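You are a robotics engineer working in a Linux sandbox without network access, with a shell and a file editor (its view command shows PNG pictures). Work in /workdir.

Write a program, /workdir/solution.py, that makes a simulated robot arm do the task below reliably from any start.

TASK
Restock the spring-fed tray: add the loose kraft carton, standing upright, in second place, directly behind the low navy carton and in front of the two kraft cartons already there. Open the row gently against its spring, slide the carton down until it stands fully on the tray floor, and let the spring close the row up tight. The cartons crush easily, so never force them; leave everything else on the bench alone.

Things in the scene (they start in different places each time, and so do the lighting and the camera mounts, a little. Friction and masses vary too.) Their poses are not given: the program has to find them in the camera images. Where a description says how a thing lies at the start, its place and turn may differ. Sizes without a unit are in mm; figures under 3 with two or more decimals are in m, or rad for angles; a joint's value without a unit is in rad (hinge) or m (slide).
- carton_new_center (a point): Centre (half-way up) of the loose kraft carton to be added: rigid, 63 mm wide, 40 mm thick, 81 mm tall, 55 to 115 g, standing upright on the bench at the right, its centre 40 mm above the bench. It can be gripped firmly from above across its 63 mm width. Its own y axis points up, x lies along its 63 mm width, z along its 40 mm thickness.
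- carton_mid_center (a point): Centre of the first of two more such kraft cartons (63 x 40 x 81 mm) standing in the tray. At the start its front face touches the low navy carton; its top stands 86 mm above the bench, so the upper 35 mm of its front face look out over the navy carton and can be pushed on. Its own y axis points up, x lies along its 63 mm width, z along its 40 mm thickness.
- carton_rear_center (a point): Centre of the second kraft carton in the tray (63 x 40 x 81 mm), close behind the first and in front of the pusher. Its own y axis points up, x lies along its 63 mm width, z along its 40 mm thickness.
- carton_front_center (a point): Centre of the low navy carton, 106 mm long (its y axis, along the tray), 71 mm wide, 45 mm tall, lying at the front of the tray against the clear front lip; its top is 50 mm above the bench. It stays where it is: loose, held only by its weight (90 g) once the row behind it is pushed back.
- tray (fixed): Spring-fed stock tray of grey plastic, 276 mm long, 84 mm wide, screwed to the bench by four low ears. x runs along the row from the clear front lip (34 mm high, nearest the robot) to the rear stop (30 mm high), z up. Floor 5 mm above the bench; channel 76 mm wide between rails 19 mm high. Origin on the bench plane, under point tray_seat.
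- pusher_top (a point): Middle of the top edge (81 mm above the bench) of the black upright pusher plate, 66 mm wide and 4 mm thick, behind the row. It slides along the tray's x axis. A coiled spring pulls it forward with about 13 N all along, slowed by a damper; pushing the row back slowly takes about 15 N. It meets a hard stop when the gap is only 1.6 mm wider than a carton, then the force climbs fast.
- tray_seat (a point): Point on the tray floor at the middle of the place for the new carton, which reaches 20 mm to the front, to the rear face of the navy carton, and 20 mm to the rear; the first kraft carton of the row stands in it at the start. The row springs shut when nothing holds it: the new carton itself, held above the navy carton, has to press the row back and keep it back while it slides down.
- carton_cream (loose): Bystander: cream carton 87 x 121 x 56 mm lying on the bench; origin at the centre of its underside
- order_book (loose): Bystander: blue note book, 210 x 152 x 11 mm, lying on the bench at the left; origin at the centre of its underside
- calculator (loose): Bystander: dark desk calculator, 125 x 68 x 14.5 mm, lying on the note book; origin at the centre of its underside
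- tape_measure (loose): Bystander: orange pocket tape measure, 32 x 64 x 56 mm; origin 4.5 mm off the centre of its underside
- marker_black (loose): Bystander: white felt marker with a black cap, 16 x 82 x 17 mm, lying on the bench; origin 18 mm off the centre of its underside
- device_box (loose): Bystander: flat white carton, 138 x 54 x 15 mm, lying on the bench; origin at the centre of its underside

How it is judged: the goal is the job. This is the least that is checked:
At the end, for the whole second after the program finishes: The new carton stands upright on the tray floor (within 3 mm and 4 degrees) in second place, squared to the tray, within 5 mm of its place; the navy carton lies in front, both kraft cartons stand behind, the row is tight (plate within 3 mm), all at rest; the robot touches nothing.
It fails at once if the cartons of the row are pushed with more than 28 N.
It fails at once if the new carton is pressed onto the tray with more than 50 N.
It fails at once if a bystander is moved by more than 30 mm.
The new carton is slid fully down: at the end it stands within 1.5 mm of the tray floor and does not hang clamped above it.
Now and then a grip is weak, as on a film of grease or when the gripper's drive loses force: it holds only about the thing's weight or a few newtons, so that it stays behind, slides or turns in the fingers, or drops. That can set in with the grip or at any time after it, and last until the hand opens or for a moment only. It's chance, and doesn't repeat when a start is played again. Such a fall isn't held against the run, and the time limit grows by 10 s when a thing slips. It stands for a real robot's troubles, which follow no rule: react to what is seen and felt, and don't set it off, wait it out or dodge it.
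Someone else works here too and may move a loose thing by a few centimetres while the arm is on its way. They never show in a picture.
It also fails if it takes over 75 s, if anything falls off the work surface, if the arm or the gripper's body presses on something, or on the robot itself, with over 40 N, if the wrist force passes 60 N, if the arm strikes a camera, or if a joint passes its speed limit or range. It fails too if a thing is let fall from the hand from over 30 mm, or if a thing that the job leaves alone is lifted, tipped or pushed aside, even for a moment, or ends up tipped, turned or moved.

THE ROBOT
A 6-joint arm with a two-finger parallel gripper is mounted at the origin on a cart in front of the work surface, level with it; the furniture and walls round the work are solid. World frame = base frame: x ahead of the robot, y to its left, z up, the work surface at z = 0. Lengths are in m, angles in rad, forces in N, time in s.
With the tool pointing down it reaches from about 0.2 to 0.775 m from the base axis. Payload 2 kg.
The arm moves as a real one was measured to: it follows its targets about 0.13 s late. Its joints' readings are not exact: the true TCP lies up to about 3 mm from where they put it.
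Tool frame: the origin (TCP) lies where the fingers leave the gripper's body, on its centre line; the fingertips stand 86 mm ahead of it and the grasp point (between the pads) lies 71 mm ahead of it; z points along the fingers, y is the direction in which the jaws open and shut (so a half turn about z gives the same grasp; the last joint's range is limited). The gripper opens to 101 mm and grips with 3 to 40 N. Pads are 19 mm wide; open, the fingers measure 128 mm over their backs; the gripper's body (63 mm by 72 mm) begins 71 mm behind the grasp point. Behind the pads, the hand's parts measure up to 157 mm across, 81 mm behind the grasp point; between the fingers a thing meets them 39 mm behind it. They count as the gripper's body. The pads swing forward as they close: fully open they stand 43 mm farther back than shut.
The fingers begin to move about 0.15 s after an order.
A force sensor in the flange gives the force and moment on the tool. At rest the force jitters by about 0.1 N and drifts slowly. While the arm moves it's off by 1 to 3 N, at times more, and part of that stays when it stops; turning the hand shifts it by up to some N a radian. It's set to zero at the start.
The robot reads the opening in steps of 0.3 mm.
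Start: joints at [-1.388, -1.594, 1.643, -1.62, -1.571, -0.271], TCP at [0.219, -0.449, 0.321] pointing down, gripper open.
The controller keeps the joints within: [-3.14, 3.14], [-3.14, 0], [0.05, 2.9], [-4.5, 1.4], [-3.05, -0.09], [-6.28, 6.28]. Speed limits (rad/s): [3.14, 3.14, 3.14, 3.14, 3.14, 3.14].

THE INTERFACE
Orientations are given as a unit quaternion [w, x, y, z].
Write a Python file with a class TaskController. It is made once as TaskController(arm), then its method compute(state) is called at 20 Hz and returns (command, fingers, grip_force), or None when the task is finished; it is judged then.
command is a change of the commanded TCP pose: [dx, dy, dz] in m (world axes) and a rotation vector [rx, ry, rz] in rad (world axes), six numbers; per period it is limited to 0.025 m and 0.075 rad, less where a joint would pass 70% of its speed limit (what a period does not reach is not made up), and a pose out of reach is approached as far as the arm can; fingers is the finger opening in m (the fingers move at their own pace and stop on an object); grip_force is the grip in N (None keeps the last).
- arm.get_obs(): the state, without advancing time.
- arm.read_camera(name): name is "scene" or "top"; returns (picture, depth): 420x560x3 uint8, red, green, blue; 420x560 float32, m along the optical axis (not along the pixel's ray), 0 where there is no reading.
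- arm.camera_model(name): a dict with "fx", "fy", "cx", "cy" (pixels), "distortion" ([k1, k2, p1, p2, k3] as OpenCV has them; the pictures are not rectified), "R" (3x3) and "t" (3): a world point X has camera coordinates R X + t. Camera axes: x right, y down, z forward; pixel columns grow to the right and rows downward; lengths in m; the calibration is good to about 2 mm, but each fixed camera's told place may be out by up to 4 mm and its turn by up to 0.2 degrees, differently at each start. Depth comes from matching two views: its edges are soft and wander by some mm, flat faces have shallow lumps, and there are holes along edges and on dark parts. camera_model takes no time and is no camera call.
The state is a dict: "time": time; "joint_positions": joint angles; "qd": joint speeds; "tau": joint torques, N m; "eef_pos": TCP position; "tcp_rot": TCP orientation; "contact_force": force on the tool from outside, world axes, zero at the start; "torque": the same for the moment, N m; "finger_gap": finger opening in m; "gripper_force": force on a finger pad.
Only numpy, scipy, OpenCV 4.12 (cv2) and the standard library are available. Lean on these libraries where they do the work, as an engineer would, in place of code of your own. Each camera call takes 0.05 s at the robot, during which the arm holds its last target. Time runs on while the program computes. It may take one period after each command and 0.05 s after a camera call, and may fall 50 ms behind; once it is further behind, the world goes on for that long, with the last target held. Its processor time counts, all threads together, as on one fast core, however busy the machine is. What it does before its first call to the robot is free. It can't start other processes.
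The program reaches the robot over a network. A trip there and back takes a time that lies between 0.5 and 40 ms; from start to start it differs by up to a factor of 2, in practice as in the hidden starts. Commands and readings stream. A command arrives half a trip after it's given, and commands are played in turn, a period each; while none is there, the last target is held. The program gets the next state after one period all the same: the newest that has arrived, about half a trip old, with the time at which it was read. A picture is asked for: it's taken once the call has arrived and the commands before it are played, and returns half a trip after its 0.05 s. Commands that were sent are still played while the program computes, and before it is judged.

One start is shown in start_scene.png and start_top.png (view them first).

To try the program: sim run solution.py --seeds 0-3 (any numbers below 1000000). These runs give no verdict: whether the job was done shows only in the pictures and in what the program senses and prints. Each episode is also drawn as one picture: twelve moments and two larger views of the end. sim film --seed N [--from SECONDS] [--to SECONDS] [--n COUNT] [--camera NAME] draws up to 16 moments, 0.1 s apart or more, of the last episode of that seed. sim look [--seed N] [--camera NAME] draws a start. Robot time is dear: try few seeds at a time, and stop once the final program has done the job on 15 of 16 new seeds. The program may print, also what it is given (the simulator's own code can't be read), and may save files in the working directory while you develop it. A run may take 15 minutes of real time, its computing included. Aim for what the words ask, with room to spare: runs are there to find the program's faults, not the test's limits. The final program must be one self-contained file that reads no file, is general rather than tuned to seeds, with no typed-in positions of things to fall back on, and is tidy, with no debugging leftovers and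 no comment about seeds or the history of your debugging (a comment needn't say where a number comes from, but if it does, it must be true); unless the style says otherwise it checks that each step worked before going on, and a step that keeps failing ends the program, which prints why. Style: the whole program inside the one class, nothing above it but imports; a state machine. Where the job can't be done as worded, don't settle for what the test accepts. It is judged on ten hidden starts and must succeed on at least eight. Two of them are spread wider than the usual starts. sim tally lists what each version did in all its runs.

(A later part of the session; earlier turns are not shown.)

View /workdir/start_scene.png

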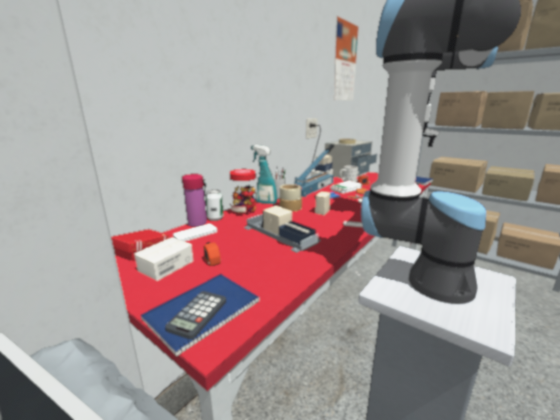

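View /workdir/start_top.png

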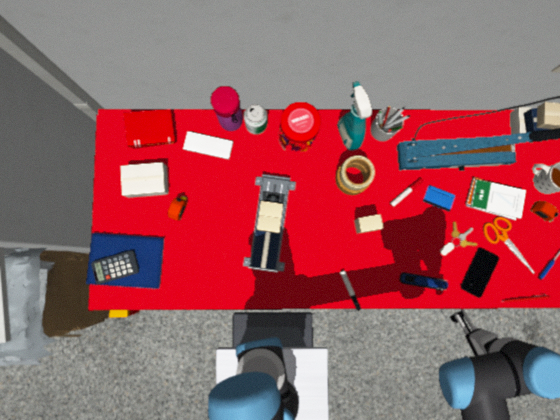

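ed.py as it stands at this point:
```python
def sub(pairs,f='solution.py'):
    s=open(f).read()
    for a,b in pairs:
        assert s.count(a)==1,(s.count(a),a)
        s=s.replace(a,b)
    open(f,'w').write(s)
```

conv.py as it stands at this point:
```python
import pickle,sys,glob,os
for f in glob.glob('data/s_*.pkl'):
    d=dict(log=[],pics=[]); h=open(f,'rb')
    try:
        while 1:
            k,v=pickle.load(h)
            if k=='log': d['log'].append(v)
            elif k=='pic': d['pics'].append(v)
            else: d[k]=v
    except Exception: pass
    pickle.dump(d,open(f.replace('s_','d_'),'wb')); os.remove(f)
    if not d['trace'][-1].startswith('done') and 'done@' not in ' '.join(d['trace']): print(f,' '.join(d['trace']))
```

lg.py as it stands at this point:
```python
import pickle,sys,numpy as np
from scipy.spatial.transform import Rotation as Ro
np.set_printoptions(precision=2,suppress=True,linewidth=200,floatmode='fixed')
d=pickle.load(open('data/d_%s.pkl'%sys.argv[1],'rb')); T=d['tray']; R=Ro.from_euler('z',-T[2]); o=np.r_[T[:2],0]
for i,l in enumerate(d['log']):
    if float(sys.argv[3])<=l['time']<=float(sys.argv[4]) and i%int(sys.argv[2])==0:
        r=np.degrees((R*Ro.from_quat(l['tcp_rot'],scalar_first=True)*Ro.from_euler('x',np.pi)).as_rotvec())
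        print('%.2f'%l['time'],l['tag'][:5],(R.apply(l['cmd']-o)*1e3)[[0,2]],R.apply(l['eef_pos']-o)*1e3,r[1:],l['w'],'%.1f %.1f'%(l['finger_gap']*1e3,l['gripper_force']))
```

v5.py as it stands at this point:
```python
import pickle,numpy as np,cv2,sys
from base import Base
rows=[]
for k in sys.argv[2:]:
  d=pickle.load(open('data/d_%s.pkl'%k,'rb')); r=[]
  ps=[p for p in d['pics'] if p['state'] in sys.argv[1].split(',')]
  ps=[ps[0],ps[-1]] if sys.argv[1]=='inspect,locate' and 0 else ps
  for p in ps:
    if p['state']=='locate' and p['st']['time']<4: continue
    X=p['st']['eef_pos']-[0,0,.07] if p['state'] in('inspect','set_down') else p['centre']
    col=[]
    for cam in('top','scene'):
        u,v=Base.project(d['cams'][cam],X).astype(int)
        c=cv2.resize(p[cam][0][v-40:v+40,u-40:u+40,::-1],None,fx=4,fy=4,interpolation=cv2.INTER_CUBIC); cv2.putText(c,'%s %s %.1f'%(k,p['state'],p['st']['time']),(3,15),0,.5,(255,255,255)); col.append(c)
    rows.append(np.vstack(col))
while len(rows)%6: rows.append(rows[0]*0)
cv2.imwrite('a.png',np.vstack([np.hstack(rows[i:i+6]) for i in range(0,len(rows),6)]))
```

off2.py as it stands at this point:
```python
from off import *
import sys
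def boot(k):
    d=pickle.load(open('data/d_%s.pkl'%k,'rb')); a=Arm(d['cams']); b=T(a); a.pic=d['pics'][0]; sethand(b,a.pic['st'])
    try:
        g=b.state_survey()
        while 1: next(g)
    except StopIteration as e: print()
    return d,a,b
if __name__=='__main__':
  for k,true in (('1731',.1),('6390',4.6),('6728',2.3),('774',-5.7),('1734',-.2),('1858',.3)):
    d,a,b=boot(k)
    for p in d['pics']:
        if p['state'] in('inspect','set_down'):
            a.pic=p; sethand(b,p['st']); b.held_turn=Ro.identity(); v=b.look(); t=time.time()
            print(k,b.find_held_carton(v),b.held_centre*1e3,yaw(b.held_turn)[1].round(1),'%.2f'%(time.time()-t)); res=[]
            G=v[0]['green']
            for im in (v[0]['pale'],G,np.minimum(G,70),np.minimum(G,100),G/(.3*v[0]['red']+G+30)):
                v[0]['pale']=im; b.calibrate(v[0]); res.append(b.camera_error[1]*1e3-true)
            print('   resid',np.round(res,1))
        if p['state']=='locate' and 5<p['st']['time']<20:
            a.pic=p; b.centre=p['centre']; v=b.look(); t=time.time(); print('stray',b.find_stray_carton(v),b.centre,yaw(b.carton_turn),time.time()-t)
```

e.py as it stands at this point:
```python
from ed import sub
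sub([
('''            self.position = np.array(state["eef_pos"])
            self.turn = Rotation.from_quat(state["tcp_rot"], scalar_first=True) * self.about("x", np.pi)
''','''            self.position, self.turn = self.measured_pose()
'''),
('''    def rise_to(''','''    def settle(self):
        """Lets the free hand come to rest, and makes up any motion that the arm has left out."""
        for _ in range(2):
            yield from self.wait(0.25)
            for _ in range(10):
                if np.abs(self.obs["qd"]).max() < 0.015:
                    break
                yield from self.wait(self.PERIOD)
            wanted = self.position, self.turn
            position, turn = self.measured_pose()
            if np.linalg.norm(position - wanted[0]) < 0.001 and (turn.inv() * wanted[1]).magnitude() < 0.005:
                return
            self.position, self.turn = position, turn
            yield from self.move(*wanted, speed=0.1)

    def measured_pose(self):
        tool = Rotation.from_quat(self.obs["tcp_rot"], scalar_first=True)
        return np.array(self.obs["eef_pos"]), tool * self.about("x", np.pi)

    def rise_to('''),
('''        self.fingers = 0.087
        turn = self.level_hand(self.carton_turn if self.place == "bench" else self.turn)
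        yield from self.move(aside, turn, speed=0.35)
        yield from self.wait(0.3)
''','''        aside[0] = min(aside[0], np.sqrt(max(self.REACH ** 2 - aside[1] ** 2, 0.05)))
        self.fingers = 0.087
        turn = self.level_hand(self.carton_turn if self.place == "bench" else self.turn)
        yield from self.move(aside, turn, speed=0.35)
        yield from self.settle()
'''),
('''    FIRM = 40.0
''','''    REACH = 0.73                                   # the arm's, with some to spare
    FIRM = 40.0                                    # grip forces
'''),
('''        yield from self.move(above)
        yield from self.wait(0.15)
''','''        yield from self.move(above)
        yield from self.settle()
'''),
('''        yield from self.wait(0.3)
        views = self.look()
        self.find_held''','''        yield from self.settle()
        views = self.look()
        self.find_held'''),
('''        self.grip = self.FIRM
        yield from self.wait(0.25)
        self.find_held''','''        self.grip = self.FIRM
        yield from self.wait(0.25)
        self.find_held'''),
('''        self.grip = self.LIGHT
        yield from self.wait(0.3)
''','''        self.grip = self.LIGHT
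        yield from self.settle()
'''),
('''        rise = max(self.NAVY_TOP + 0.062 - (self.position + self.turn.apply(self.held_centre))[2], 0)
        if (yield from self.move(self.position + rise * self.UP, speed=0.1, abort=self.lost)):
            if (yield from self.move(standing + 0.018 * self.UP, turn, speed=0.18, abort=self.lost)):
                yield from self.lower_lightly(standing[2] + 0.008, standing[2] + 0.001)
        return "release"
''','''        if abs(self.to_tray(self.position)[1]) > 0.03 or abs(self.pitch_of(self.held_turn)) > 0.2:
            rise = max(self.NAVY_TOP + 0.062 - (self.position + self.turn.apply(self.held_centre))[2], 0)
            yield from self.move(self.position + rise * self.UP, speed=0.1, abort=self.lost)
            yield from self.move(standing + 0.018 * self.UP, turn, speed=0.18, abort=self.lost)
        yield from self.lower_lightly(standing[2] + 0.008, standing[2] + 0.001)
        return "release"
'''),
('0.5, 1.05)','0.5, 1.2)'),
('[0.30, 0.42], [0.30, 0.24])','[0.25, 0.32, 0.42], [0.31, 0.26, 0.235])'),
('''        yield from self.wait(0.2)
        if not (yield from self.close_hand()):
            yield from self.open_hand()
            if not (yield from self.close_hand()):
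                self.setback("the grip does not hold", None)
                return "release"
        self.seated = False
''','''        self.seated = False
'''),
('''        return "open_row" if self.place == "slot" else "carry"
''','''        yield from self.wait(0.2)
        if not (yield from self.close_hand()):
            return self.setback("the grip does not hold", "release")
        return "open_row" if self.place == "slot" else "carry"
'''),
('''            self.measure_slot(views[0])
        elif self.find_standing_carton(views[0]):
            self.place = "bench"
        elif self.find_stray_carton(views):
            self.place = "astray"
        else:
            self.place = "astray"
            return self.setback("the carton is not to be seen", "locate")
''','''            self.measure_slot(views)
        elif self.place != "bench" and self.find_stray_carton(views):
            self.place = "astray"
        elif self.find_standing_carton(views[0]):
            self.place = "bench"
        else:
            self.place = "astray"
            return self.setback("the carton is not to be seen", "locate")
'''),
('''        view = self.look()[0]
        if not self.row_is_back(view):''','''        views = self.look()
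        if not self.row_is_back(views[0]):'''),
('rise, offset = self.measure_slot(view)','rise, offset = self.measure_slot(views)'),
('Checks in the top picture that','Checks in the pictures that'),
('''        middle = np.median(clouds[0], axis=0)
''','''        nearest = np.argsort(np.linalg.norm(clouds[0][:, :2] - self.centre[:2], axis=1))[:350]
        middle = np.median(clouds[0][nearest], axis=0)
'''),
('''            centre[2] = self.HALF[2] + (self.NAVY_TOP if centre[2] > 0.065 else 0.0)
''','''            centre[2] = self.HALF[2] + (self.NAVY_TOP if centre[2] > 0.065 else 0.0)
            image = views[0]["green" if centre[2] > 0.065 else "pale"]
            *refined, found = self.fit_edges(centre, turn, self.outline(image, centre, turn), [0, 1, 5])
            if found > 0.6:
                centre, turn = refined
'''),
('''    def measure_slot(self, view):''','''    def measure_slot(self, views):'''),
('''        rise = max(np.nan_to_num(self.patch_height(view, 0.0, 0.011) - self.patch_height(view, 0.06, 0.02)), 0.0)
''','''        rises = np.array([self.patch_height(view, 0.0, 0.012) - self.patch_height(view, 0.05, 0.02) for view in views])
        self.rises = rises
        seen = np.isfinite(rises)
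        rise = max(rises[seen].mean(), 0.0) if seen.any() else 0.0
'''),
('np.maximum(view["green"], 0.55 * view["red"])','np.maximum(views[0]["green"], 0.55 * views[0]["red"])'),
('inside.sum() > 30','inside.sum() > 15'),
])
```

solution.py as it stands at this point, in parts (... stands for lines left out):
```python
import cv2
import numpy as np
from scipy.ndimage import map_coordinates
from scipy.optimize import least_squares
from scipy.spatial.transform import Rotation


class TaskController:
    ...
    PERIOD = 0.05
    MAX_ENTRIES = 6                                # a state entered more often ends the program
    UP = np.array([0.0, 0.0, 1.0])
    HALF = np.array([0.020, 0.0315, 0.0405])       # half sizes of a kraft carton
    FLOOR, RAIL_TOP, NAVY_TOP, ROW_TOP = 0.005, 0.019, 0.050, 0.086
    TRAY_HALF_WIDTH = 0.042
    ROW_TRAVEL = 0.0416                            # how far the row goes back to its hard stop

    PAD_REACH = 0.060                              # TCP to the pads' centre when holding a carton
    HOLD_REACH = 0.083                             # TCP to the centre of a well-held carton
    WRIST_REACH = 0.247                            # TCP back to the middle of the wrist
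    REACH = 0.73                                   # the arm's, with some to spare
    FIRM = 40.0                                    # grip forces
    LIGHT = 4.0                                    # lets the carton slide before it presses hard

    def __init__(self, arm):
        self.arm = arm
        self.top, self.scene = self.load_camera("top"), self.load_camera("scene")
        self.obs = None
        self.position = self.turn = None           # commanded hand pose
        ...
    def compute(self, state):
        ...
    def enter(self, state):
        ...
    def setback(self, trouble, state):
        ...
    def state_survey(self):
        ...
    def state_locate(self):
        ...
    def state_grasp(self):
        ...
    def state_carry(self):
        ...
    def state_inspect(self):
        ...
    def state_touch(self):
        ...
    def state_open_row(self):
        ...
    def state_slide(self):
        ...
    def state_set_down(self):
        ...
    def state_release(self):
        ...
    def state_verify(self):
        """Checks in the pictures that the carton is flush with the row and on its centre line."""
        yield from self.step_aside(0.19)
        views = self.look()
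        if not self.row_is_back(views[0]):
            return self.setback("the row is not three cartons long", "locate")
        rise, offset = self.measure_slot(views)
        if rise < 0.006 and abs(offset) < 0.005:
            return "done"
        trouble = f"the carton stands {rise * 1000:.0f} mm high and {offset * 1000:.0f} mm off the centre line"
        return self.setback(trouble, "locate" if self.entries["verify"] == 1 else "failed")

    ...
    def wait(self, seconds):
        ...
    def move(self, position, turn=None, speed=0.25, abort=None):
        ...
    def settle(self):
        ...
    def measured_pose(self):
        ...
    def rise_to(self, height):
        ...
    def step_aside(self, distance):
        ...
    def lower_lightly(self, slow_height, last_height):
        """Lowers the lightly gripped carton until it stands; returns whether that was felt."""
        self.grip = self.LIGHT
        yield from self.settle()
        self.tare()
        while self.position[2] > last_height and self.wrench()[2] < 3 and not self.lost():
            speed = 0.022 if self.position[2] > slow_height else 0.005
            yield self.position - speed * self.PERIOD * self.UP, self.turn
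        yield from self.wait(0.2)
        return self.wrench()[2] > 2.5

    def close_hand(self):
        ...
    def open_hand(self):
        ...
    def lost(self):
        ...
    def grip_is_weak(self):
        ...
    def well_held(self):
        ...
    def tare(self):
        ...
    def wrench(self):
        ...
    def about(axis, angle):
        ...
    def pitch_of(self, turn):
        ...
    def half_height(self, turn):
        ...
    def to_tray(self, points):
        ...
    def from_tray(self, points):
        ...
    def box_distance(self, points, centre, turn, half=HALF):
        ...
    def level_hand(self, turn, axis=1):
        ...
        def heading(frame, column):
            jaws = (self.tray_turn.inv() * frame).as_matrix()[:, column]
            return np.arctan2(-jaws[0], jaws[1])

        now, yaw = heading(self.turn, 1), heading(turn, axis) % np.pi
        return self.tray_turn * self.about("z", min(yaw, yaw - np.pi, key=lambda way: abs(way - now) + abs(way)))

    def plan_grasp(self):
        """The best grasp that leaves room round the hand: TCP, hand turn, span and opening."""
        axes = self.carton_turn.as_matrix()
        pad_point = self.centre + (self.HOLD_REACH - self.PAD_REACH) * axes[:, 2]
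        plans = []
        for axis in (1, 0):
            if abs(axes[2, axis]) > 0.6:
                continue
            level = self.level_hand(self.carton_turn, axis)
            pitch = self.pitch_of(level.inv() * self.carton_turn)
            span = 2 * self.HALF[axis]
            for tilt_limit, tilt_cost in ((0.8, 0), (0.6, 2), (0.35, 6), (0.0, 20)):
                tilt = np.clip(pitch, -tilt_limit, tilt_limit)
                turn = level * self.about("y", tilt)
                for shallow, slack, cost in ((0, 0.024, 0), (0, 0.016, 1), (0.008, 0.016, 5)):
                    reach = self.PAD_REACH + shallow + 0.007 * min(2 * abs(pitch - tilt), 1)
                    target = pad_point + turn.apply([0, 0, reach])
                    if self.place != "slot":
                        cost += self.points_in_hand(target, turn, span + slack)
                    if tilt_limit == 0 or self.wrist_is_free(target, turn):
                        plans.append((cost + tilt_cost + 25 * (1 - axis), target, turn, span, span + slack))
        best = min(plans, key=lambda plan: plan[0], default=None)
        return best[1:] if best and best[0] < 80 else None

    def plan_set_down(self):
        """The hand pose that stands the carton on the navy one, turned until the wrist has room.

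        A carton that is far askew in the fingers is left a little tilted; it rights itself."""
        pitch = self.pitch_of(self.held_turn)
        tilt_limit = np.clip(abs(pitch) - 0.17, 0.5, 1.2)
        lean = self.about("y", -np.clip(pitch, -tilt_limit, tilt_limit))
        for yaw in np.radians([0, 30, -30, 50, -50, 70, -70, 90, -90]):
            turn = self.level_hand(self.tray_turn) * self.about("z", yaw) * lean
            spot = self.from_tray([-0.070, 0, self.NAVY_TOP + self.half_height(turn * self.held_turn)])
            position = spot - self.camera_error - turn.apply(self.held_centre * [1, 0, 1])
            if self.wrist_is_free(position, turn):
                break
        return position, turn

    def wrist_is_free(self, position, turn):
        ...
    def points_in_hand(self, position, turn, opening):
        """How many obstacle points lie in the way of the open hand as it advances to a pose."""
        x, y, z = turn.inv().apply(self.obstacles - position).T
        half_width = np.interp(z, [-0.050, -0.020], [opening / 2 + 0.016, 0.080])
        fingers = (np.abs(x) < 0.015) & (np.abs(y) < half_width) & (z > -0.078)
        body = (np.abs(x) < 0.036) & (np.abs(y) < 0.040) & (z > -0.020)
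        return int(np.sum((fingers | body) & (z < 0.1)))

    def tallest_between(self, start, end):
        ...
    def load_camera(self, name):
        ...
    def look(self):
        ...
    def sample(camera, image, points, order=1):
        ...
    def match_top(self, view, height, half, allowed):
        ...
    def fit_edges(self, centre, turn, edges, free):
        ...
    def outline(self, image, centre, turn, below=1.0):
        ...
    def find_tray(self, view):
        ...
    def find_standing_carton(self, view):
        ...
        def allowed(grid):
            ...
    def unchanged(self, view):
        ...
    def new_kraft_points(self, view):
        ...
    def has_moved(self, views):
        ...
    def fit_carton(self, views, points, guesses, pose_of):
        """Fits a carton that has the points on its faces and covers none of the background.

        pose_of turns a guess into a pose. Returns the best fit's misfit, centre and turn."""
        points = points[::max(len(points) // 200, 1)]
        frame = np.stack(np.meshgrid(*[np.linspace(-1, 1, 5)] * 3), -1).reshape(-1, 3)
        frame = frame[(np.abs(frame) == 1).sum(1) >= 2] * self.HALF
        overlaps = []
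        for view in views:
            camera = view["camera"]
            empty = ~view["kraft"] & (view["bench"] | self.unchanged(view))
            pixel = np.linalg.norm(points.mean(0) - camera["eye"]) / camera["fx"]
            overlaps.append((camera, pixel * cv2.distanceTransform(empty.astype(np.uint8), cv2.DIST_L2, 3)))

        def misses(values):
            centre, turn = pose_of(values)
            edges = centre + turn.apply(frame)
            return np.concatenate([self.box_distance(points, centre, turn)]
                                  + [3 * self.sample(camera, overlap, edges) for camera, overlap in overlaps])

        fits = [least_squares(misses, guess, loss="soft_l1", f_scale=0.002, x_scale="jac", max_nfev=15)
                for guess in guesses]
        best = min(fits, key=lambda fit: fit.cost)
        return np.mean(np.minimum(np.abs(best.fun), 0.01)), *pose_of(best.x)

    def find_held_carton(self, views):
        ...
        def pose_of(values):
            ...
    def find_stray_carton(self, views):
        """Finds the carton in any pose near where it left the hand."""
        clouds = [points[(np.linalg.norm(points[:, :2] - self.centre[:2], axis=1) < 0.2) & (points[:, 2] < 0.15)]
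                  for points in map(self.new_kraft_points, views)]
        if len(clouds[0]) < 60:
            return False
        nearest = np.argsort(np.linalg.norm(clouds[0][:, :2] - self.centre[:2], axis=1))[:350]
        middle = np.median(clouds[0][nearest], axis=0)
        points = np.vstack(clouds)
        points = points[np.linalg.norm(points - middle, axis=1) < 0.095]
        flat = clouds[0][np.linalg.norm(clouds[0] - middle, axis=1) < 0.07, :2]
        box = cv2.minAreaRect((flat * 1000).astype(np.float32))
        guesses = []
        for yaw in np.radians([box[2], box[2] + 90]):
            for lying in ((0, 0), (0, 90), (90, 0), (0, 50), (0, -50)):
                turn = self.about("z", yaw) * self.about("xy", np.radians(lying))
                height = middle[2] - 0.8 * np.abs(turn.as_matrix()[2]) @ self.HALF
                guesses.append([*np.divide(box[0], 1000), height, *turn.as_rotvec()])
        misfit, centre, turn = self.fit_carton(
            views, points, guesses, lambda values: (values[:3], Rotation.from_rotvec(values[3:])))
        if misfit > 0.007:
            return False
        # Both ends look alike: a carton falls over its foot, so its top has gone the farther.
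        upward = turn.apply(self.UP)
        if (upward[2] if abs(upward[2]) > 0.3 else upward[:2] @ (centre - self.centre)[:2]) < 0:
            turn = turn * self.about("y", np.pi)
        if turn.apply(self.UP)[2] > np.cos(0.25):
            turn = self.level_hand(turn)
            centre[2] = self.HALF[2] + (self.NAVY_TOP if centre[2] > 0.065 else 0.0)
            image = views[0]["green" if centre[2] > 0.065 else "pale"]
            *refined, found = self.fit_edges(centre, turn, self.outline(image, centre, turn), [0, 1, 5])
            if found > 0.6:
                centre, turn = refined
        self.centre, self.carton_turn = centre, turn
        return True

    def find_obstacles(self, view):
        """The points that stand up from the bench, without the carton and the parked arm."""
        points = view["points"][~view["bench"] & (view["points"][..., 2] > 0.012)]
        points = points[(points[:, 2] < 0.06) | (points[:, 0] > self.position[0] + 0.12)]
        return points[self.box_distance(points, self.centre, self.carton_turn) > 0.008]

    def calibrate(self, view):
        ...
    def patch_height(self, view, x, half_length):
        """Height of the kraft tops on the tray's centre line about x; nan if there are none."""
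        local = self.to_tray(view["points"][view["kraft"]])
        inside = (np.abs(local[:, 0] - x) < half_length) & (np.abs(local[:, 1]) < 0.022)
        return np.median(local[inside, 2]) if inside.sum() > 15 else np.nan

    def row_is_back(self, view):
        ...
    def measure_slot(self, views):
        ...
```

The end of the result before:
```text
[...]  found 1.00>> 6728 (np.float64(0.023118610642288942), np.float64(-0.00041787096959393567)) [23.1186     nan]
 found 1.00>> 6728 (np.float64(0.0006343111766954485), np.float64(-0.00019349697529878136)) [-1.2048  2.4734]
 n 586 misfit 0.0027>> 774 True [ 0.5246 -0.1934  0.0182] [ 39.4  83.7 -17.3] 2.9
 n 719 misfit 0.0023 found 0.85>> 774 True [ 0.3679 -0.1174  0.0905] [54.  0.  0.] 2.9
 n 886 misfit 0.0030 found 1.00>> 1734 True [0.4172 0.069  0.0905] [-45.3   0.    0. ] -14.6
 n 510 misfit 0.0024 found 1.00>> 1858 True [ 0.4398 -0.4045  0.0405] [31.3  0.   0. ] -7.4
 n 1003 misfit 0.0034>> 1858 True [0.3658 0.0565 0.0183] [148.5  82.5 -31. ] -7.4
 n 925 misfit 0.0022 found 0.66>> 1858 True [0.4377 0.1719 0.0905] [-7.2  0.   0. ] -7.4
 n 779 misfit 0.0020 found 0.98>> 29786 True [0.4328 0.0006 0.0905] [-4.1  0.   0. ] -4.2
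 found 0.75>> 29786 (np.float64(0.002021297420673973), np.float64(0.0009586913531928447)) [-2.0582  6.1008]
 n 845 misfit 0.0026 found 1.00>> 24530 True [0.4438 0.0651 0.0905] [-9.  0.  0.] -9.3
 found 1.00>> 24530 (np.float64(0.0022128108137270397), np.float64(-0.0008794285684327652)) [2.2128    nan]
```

```bash
cd /workdir; cat > e.py <<'E'
from ed import sub
sub([
('self.measure_slot(views)\n        elif','self.measure_slot(views[0])\n        elif'),
('''        views = self.look()
        if not self.row_is_back(views[0]):''','''        view = self.look()[0]
        if not self.row_is_back(view):'''),
('rise, offset = self.measure_slot(views)','rise, offset = self.measure_slot(view)'),
('Checks in the pictures that','Checks in the top picture that'),
('def measure_slot(self, views)','def measure_slot(self, view)'),
('''        rises = np.array([self.patch_height(view, 0.0, 0.012) - self.patch_height(view, 0.05, 0.02) for view in views])
        self.rises = rises
        seen = np.isfinite(rises)
        rise = max(rises[seen].mean(), 0.0) if seen.any() else 0.0
''','''        rise = max(np.nan_to_num(self.patch_height(view, 0.0, 0.012) - self.patch_height(view, 0.055, 0.025)), 0.0)
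'''),
('np.maximum(views[0]["green"], 0.55 * views[0]["red"])','np.maximum(view["green"], 0.55 * view["red"])'),
('''(np.abs(local[:, 1]) < 0.022)
        return np.median(local[inside, 2]) if inside.sum() > 15''','''(np.abs(local[:, 1]) < 0.022) & (local[:, 2] < 0.15)
        return np.median(local[inside, 2]) if inside.sum() > 30'''),
('rise < 0.006 and','rise < 0.008 and'),
('''        if turn.apply(self.UP)[2] > np.cos(0.25):''','''        centre[2] = max(centre[2], self.half_height(turn))
        if turn.apply(self.UP)[2] > np.cos(0.25):'''),
])
E
python3 e.py
cat > faults.json <<'E'
{"1731":{"state":"slide","after":1.1,"dur":100,"kind":"weak"},
"6390":{"state":"slide","after":1.9,"dur":0.4,"kind":"weak"},
"6728":{"state":"touch","after":0.55,"dur":0.5,"kind":"drop"},
"1734":{"state":"carry","after":1.3,"dur":0.5,"kind":"drop"},
"29786":{"state":"touch","after":0.15,"dur":0.5,"kind":"drop"},
"24530":{"state":"slide","after":1.5,"dur":0.5,"kind":"drop"}, "limit":74}
E
sim run dev.py --seeds 0-2; sim run dev.py --seeds 4;  sim run dev.py --seeds 6-7; python3 conv.py
```

```text
seed 0: ran (43.32 s, 0.47 s of it while the program computed)
  peaks (forces smoothed over 0.04 s; joint_speed as a share of its limit): {'wrist_N': 24.83, 'joint_speed': 0.48}
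  printed:
    key 1731 {'state': 'slide', 'after': 1.1, 'dur': 100, 'kind': 'weak'}
    17.6 s, slide: the carton gave way in the fingers
    Done: the carton stands in second place and the row is closed.
    survey@0.0 locate@0.0 grasp@2.0 [bench [ 487.9 -390.3   40.5] [61.8  0.   0. ]] carry@5.3 inspect@8.3 touch@8.7 [held [  2.8  -4.1 -81.2] [-0.  -2.9 -0. ] err [ 0.1  0.3 -0. ]] open_row@11.7 [seat 131.4] slide@16.4 release@17.6 [z 176.3 hold 16.2 seated False] locate@18.7 grasp@19.9 [astray [464.2  33.8  90.5] [-16.8   0.    0. ]] carry@23.8 touch@24.0 [held [ -0.  -0. -83.] [-0.  0. -0.] err [ 0.1  0.3 -0. ]] open_row@26.0 [seat 128.4] slide@30.7 release@39.2 [z 128.6 hold 16.5 seated True] verify@40.6 [slot rise 1.8 off 0.0] done@41.9
    open_row max push 17.4 press 9.3; slide max push 20.8 press 17.5; 
seed 1: ran (39.74 s, 0.44 s of it while the program computed)
  peaks (forces smoothed over 0.04 s; joint_speed as a share of its limit): {'wrist_N': 24.85, 'joint_speed': 0.25}
  printed:
    key 6390 {'state': 'slide', 'after': 1.9, 'dur': 0.4, 'kind': 'weak'}
    18.6 s, slide: the carton gave way in the fingers
    Done: the carton stands in second place and the row is closed.
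    survey@0.0 locate@0.1 grasp@2.1 [bench [ 425.6 -367.9   40.5] [-6.1  0.   0. ]] carry@5.3 inspect@7.9 touch@8.3 [held [  4.2   4.4 -82.4] [0. 0. 0.] err [-1.2  4.2 -0. ]] open_row@11.8 [seat 128.8] slide@16.6 release@18.6 [z 171.3 hold 15.9 seated False] locate@19.7 [slot rise 38.5 off 0.1] grasp@20.9 [slot [488.3  82.9  84. ] [15.5  0.   0. ]] open_row@24.4 [seat 128.5] slide@26.3 release@35.7 [z 125.0 hold 15.9 seated True] verify@37.1 [slot rise 0.0 off -0.0] done@38.3
    open_row max push 17.2 press 10.6; slide max push 20.1 press 14.3; 
seed 2: ran (39.37 s, 0.58 s of it while the program computed)
  peaks (forces smoothed over 0.04 s; joint_speed as a share of its limit): {'wrist_N': 23.83, 'joint_speed': 0.25}; upsets: ['carton_new was moved 19 mm at 1.8 s']
  printed:
    key 6728 {'state': 'touch', 'after': 0.55, 'dur': 0.5, 'kind': 'drop'}
    13.0 s, touch: the carton has slid in the fingers
    Done: the carton stands in second place and the row is closed.
    survey@0.0 locate@0.0 grasp@2.5 [bench [ 498.8 -278.5   40.5] [21.6  0.   0. ]] carry@5.8 inspect@8.5 touch@8.9 [held [  2.4   7.1 -81.9] [ 0. -3.  0.] err [ 0.4  1.6 -0. ]] set_down@13.0 [held [  2.4   7.1 -81.9] [ 0. -3.  0.] err [ 0.4  1.6 -0. ]] release@13.9 [z 168.9 hold 16.0 seated False] locate@15.0 grasp@16.2 [astray [420.4 122.2  90.5] [-14.2   0.    0. ]] carry@19.9 touch@20.2 [held [ -0.  -0. -83.] [-0.  0. -0.] err [ 0.4  1.6 -0. ]] open_row@22.1 [seat 128.4] slide@26.8 release@35.3 [z 128.6 hold 16.1 seated True] verify@36.7 [slot rise 0.0 off -0.3] done@37.9
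    open_row max push 17.7 press 10.3; slide max push 20.6 press 17.7; 
seed 0 drawn, picture: /workdir/pics/film_36_0.png
seed 1 drawn, picture: /workdir/pics/film_36_1.png
seed 2 drawn, picture: /workdir/pics/film_36_2.png
3 run
seed 4: stopped at 14.94 s: the force at the wrist passed 60 N (14.94 s, 0.78 s of it while the program computed)
  peaks (forces smoothed over 0.04 s; joint_speed as a share of its limit): {'wrist_N': 62.56, 'joint_speed': 0.38}
  printed:
    key 1734 {'state': 'carry', 'after': 1.3, 'dur': 0.5, 'kind': 'drop'}
    7.7 s, carry: the carton has left the fingers
    10.1 s, grasp: there is no room for the fingers round the carton
seed 4 drawn, picture: /workdir/pics/film_37_4.png
1 run
seed 6: ran (37.98 s, 0.71 s of it while the program computed)
  peaks (forces smoothed over 0.04 s; joint_speed as a share of its limit): {'wrist_N': 23.79, 'joint_speed': 0.3}
  printed:
    key 29786 {'state': 'touch', 'after': 0.15, 'dur': 0.5, 'kind': 'drop'}
    9.1 s, touch: the carton has left the fingers
    Done: the carton stands in second place and the row is closed.
    survey@0.0 locate@0.0 grasp@1.9 [bench [ 489.6 -360.    40.5] [-11.4   0.    0. ]] carry@5.2 inspect@7.5 touch@8.1 [held [  0.1  -3.4 -82.5] [ 0.  -2.9  0. ] err [-0.3 -3.6 -0. ]] release@9.1 [z 194.6 hold 16.0 seated False] locate@10.2 grasp@11.4 [astray [445.4 -92.8  40.5] [2.6 0.  0. ]] carry@14.9 inspect@16.3 touch@16.8 [held [  0.7  -1.9 -80.1] [0.  2.2 0. ] err [-0.3 -3.5 -0. ]] open_row@20.4 [seat 128.3] slide@25.5 release@33.9 [z 128.6 hold 16.6 seated True] verify@35.3 [slot rise 0.0 off 1.0] done@36.5
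    open_row max push 17.1 press 10.8; slide max push 20.3 press 17.7; 
seed 7: ran (37.09 s, 0.33 s of it while the program computed)
  peaks (forces smoothed over 0.04 s; joint_speed as a share of its limit): {'wrist_N': 28.03, 'joint_speed': 0.34}
  printed:
    key 24530 {'state': 'slide', 'after': 1.5, 'dur': 0.5, 'kind': 'drop'}
    18.5 s, slide: the carton gave way in the fingers
    Done: the carton stands in second place and the row is closed.
    survey@0.0 locate@0.0 grasp@3.1 [bench [ 542.5 -228.    40.5] [50.6  0.   0. ]] carry@6.2 inspect@8.4 touch@9.0 [held [  3.1   3.3 -80.5] [-0.  -1.6 -0. ] err [-0.1 -0.3 -0. ]] open_row@11.7 [seat 132.5] slide@16.8 release@18.6 [z 175.7 hold 15.8 seated False] locate@19.7 [slot rise 46.1 off 0.1] grasp@20.9 [slot [499.5  53.8  91.6] [-9.3  0.   0. ]] open_row@24.4 [seat 128.5] slide@26.4 release@33.0 [z 132.4 hold 15.8 seated True] verify@34.4 [slot rise 0.8 off 0.2] done@35.6
    open_row max push 16.9 press 8.6; slide max push 18.7 press 16.1; 
seed 6 drawn, picture: /workdir/pics/film_39_6.png
seed 7 drawn, picture: /workdir/pics/film_39_7.png
2 run
data/s_1734.pkl survey@0.0 locate@0.0 grasp@2.3 [bench [ 560.4 -179.9   40.5] [-67.2   0.    0. ]] carry@5.6 release@7.7 [z 189.3 hold 16.0 seated False] locate@8.8 grasp@10.1 [astray [544.3 -55.9  36.4] [129.2   2.7  95.9]] locate@10.1 grasp@11.4 [astray [531.3 -64.3  40.5] [-53.   0.   0.]]
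```

```bash
cd /workdir; python3 lg.py 24530 1 9.8 11.8; python3 v5.py locate,grasp 1734
```

View /workdir/a.png

```text
9.84 touch [-59.57 194.91] [-69.79 -33.44 193.66] [-7.50 -0.00] [ 3.13  2.33 -0.57  0.06  0.16 -0.04] 62.4 43.7
9.89 touch [-57.72 195.16] [-66.77 -26.59 194.04] [-5.98  0.00] [ 3.49  2.51 -0.85  0.07  0.11 -0.04] 62.4 43.7
9.94 touch [-56.32 195.34] [-63.99 -20.28 194.39] [-4.58  0.01] [ 3.37  2.11 -0.44  0.09  0.05 -0.03] 62.4 43.7
9.99 touch [-55.44 195.46] [-61.52 -14.65 194.68] [-3.33  0.01] [ 3.55  2.72 -0.76  0.09  0.01 -0.04] 62.4 43.7
10.04 touch [-55.13 195.50] [-59.42  -9.82 194.94] [-2.26  0.01] [ 3.37  2.73 -0.87  0.10 -0.04 -0.05] 62.4 43.7
10.09 touch [-55.13 195.50] [-57.72  -5.92 195.13] [-1.40  0.01] [ 3.28  2.41 -1.01  0.11 -0.06 -0.04] 62.4 43.7
10.14 touch [-55.13 195.50] [-56.49  -3.11 195.27] [-0.78  0.02] [ 2.89  2.62 -0.98  0.09 -0.03 -0.04] 63.2 4.7
10.19 touch [-55.13 195.50] [-55.76  -1.37 195.34] [-0.39  0.02] [ 3.15  2.22 -1.11  0.10 -0.10 -0.05] 63.2 5.2
10.24 touch [-55.13 195.50] [-55.41  -0.47 195.36] [-0.18  0.01] [ 3.46  2.37 -1.06  0.07 -0.08 -0.04] 63.2 5.2
10.29 touch [-55.13 195.50] [-55.27  -0.03 195.42] [-0.09  0.01] [ 3.14  2.61 -1.01  0.06 -0.09 -0.05] 63.2 5.2
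10.34 touch [-55.13 194.40] [-55.21   0.17 195.42] [-0.04  0.01] [0.00 0.00 0.00 0.00 0.00 0.00] 63.2 5.0
10.39 touch [-55.13 193.30] [-55.18   0.26 195.43] [-0.01  0.00] [-0.04 -0.71  0.08 -0.13 -0.01  0.00] 63.2 5.0
10.44 touch [-55.13 192.20] [-55.14   0.30 195.29] [-0.01  0.00] [-0.09 -0.53  0.10 -0.12 -0.01  0.00] 62.9 6.4
10.49 touch [-55.13 191.10] [-55.12   0.32 194.76] [-0.01  0.00] [ 0.12 -0.36  0.09 -0.11 -0.01 -0.00] 62.9 6.4
10.54 touch [-55.13 190.00] [-55.13   0.33 193.93] [-0.00  0.00] [-0.10 -0.51  0.45 -0.11 -0.00  0.00] 62.9 6.4
10.59 touch [-55.13 188.90] [-55.14   0.32 192.94] [ 0.00 -0.00] [ 0.32 -0.04  0.42 -0.12 -0.01 -0.00] 62.9 6.4
10.64 touch [-55.13 187.80] [-55.14   0.32 191.90] [ 0.00 -0.00] [ 0.19 -0.34  0.59 -0.12 -0.01  0.00] 62.9 6.4
10.69 touch [-55.13 186.70] [-55.15   0.33 190.82] [ 0.01 -0.00] [ 0.10 -0.18  0.68 -0.11 -0.01 -0.00] 62.9 6.4
10.74 touch [-55.13 185.60] [-55.15   0.33 189.73] [ 0.01 -0.00] [ 0.06 -0.31  0.46 -0.12 -0.00 -0.01] 62.9 6.4
10.79 touch [-55.13 184.50] [-55.16   0.32 188.63] [ 0.01 -0.00] [ 0.18 -0.47  0.73 -0.12 -0.00  0.00] 62.9 6.4
10.84 touch [-55.13 183.40] [-55.16   0.33 187.54] [ 0.01 -0.00] [-0.20 -0.18  0.76 -0.12 -0.02 -0.00] 62.9 6.4
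10.89 touch [-55.13 182.30] [-55.15   0.33 186.44] [ 0.01 -0.00] [-0.00  0.02  0.49 -0.12 -0.01 -0.01] 62.9 6.4
10.94 touch [-55.13 181.20] [-55.16   0.33 185.33] [ 0.01 -0.00] [ 0.49 -0.07  0.58 -0.12 -0.02 -0.00] 62.9 6.4
10.99 touch [-55.13 180.10] [-55.15   0.32 184.24] [ 0.01 -0.00] [ 0.53  0.18  0.40 -0.11 -0.02  0.01] 62.9 6.4
11.04 touch [-55.13 179.00] [-55.16   0.33 183.14] [ 0.01 -0.00] [-0.01  0.26  0.26 -0.12 -0.01  0.00] 62.9 6.4
11.09 touch [-55.13 177.90] [-55.16   0.33 182.04] [ 0.01 -0.00] [ 0.42 -0.24  0.12 -0.11 -0.02  0.01] 62.9 6.4
11.14 touch [-55.13 176.80] [-55.16   0.32 180.94] [ 0.01 -0.00] [ 0.46 -0.08 -0.10 -0.12 -0.01  0.00] 62.9 6.4
11.19 touch [-55.13 176.80] [-55.09   0.32 179.91] [-0.01 -0.00] [-0.61 -0.05  8.06 -0.11  0.27  0.01] 63.2 3.5
11.24 touch [-55.13 176.80] [-54.93   0.33 179.08] [-0.05 -0.00] [-0.56 -0.44  7.75 -0.14  0.24  0.00] 63.2 3.6
11.29 touch [-55.13 176.80] [-54.87   0.33 178.24] [-0.07 -0.00] [ 0.05 -0.67  7.55 -0.13  0.09  0.00] 63.2 3.7
11.34 touch [-55.13 176.80] [-54.85   0.33 177.74] [-0.07 -0.00] [ 0.35 -0.50  8.16 -0.13  0.07 -0.01] 63.2 3.8
11.39 touch [-55.13 177.71] [-54.84   0.33 177.50] [-0.08 -0.00] [ 0.39 -0.23  7.90 -0.14  0.09 -0.00] 63.2 3.8
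11.44 touch [-55.13 179.39] [-54.71   0.33 177.68] [-0.12  0.00] [-3.13 -0.65 15.89 -0.16  1.31 -0.00] 62.4 38.2
11.49 touch [-55.13 180.30] [-54.81   0.33 177.73] [-0.10  0.00] [-1.56 -0.52 11.00 -0.18  0.69 -0.02] 62.4 39.5
11.54 touch [-55.13 180.30] [-54.97   0.33 177.95] [-0.06  0.00] [ 0.45 -0.64 -0.38 -0.14 -0.01 -0.01] 62.4 43.7
11.59 touch [-55.13 180.30] [-55.16   0.33 178.55] [-0.00 -0.00] [ 0.43 -0.91  0.02 -0.13  0.00 -0.02] 62.4 43.7
11.64 touch [-55.13 180.30] [-55.15   0.33 179.34] [ 0.00 -0.00] [ 0.74 -0.29  0.69 -0.13 -0.02 -0.01] 62.4 43.7
11.69 touch [-55.13 180.30] [-55.12   0.33 179.85] [-0.00 -0.00] [ 0.28 -0.40  0.21 -0.13 -0.01 -0.00] 62.4 43.7
11.74 open_ [-54.23 180.30] [-55.14   0.33 180.07] [-0.00 -0.00] [0.00 0.00 0.00 0.00 0.00 0.00] 62.4 43.7
11.79 open_ [-53.33 180.30] [-55.14   0.33 180.18] [ 0.00 -0.00] [ 0.59  0.11 -0.10 -0.01  0.00  0.00] 62.4 43.7
```

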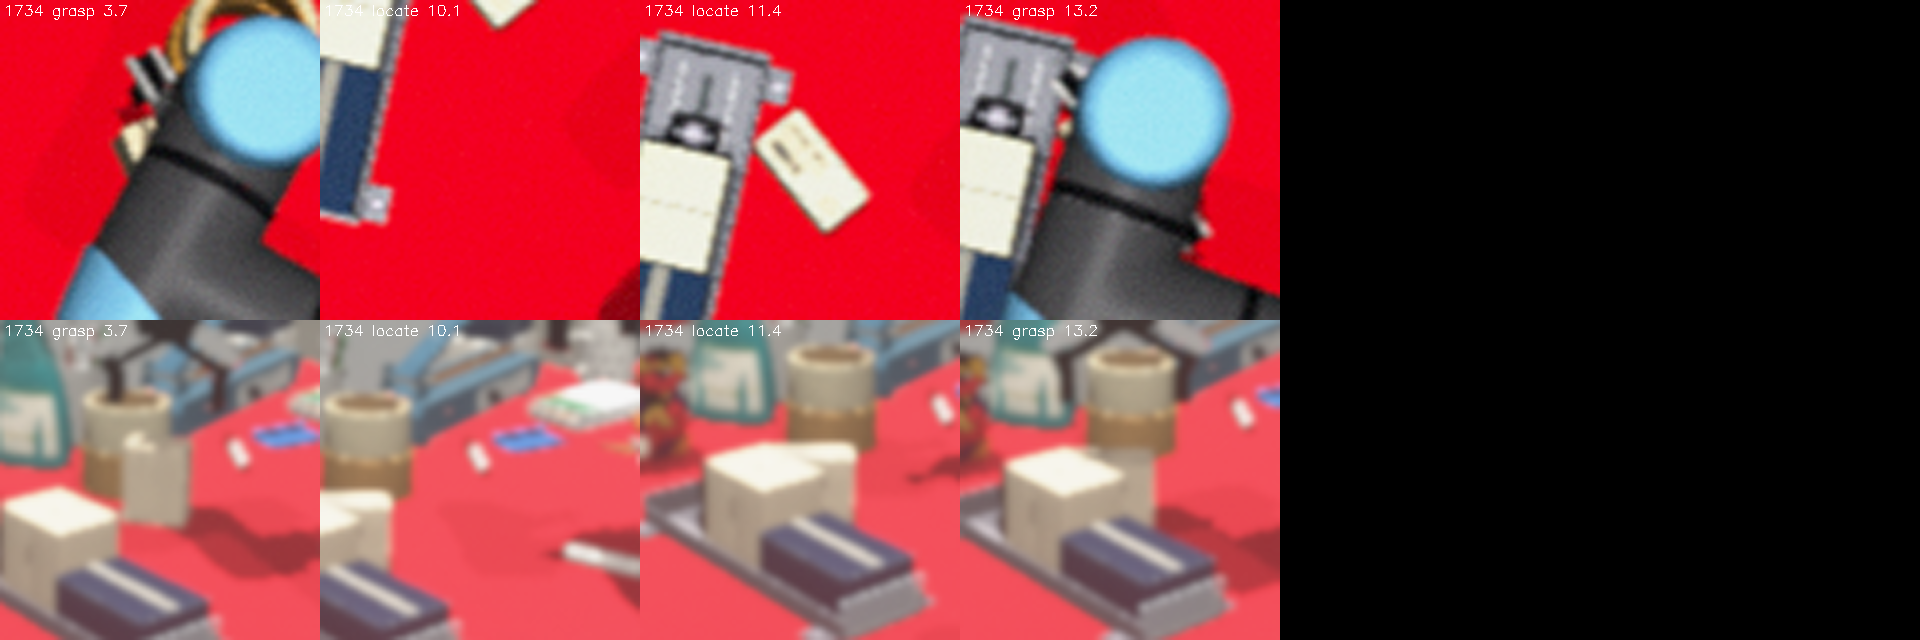

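```bash
cd /workdir; cat > e.py <<'E'
from ed import sub
s=open('solution.py').read()
def block(start,end,new):
    global s
    a=s.index(start); b=s.index(end,a); s=s[:a]+new+s[b:]
block('    def plan_grasp','    def plan_set_down','''    def plan_grasp(self):
        """The best grasp that leaves room round the hand: TCP, hand turn, span and opening.

        Best is across the width, at the top end and in line with the carton; each step away
        from that has a cost, as has each obstacle point in the hand's way."""
        axes = self.carton_turn.as_matrix()
        top_end = self.HOLD_REACH - self.PAD_REACH
        plans = []
        for (axis, axis_cost), (tilt_limit, tilt_cost), (along, along_cost), (slack, slack_cost) in product(
                ((1, 0), (0, 25)), ((0.8, 0), (0.6, 2), (0.35, 6), (0.0, 20)),
                ((top_end, 0), (top_end + 0.007, 5), (0.0, 10)), ((0.024, 0), (0.016, 1))):
            level = self.level_hand(self.carton_turn, axis)
            pitch = self.pitch_of(level.inv() * self.carton_turn)
            if abs(axes[2, axis]) > 0.6 or (along == 0 and abs(pitch) < 0.5):
                continue
            tilt = np.clip(pitch, -tilt_limit, tilt_limit)
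            turn = level * self.about("y", tilt)
            back = turn.apply(self.UP)
            palm_clear = np.abs(back @ axes) @ self.HALF - along * (back @ axes[:, 2]) + 0.036
            reach = max(self.PAD_REACH + 0.007 * min(2 * abs(pitch - tilt), 1), palm_clear)
            target = self.centre + along * axes[:, 2] + reach * back
            span = 2 * self.HALF[axis]
            if tilt_limit == 0 or self.wrist_is_free(target, turn):
                blocked = 0 if self.place == "slot" else self.points_in_hand(target, turn, span + slack)
                plans.append((blocked + axis_cost + tilt_cost + along_cost + slack_cost,
                              target, turn, span, span + slack))
        best = min(plans, key=lambda plan: plan[0], default=None)
        return best[1:] if best and best[0] < 80 else None

''')
open('solution.py','w').write(s)
sub([
('import cv2\n','from itertools import product\n\nimport cv2\n'),
('LIGHT = 4.0','LIGHT = 5.0'),
('''        self.grip = self.LIGHT
        yield from self.settle()
''','''        while self.grip > self.LIGHT:               # gradually: a sudden drop lets the carton slip
            self.grip = max(0.75 * self.grip, self.LIGHT)
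            yield from self.wait(self.PERIOD)
        yield from self.settle()
'''),
('''[self.box_distance(points, centre, turn)]
''','''[self.box_distance(points, centre, turn), 5 * np.minimum(edges[:, 2], 0)]
'''),
('''has the points on its faces and covers none of the background.

        pose_of turns a guess into a pose. Returns the best fit's misfit, centre and turn."""''','''has the points on its faces, is above the bench and covers none of
        the background. pose_of turns a guess into a pose. Returns the best misfit, centre and turn."""'''),
('''        points = points[(points[:, 2] < 0.06) | (points[:, 0] > self.position[0] + 0.12)]
''','''        points = points[(points[:, 2] < 0.06) | (points[:, 0] > self.position[0] + 0.12)]
'''),
('''        x, y, z = turn.inv().apply(self.obstacles - position).T
''','''        x, y, z = ((self.obstacles - position) @ turn.as_matrix()).T
'''),
])
E
python3 e.py
cat > off4.py <<'E'
from off2 import *
for k in sys.argv[1:]:
    d,a,b=boot(k)
    for p in d['pics'][2:]:
        if p['state']=='locate':
            a.pic=p; b.centre=p['centre']; sethand(b,p['st']); v=b.look()
            if b.row_is_back(v[0]): continue
            print('>>',k,b.find_stray_carton(v),b.centre,b.carton_turn.apply([0,0,1]).round(2),end=' '); t=time.time(); pl=b.plan_grasp()
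            print(pl and (pl[0],pl[1].apply([0,0,1]).round(2),float(pl[3]),b.points_in_hand(pl[0],pl[1],pl[3])),len(b.obstacles),'%.2f'%(time.time()-t))
E
python3 off4.py 1731 6390 6728 774 1734 1858 29786 24530 | grep '>>'; python3 off.py | grep plan
```

```text
 n 912 misfit 0.0022 found 0.98>> 1731 True [0.4642 0.0338 0.0905] [0. 0. 1.] (array([0.4642, 0.0338, 0.1735]), array([0., 0., 1.]), 0.087, 0) 84632 0.12
 n 1027 misfit 0.0025 found 0.83>> 6728 True [0.4204 0.1222 0.0905] [0. 0. 1.] (array([0.4204, 0.1222, 0.1735]), array([0., 0., 1.]), 0.087, 0) 82434 0.12
 n 586 misfit 0.0028>> 774 True [ 0.5249 -0.1935  0.0204] [0.55 0.84 0.01] (array([ 0.5378, -0.1737,  0.0852]), array([0.19, 0.29, 0.94]), 0.087, 0) 81848 0.11
 n 719 misfit 0.0020 found 0.85>> 774 True [ 0.3679 -0.1174  0.0905] [0. 0. 1.] (array([ 0.3679, -0.1174,  0.1735]), array([0., 0., 1.]), 0.087, 0) 81848 0.14
 n 530 misfit 0.0028>> 1734 True [ 0.543  -0.0568  0.0343] [ 0.77  0.63 -0.05] (array([ 0.543 , -0.0568,  0.1046]), array([0., 0., 1.]), 0.064, 0) 86632 0.10
 n 523 misfit 0.0028>> 1734 True [ 0.5429 -0.0571  0.0346] [-0.77 -0.63  0.05] (array([ 0.4859, -0.1037,  0.085 ]), array([-0.55, -0.45,  0.7 ]), 0.064, 0) 86632 0.12
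 n 510 misfit 0.0021 found 1.00>> 1858 True [ 0.4398 -0.4045  0.0405] [0. 0. 1.] (array([ 0.4398, -0.4045,  0.1235]), array([0., 0., 1.]), 0.087, 7) 84699 0.12
 n 1003 misfit 0.0032>> 1858 True [0.3662 0.0563 0.0209] [-1.    0.02  0.01] (array([0.3424, 0.0569, 0.0861]), array([-0.34,  0.01,  0.94]), 0.087, 0) 84699 0.02
 n 925 misfit 0.0019 found 0.66>> 1858 True [0.4377 0.1719 0.0905] [0. 0. 1.] (array([0.4377, 0.1719, 0.1735]), array([0., 0., 1.]), 0.087, 0) 84699 0.12
 n 529 misfit 0.0035 found 1.00>> 29786 True [ 0.4454 -0.0928  0.0405] [0. 0. 1.] (array([ 0.4454, -0.0928,  0.1235]), array([0., 0., 1.]), 0.087, 0) 81066 0.14
Traceback (most recent call last):
  File "/workdir/off.py", line 24, in <module>
    b.obstacles=b.find_obstacles(v[0]); p=b.plan_grasp(); print('  plan',p[0],p[2:],b.points_in_hand(p[0],p[1],p[3]),'tall',b.tallest_between(b.centre,b.from_tray([-.075,-.115,0])),'thru',b.seen_through(v,b.centre,b.carton_turn),t1-t,time.time()-t1)
                                                                                                                                                                                            ^^^^^^^^^^^^^^
AttributeError: 'T' object has no attribute 'seen_through'
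```

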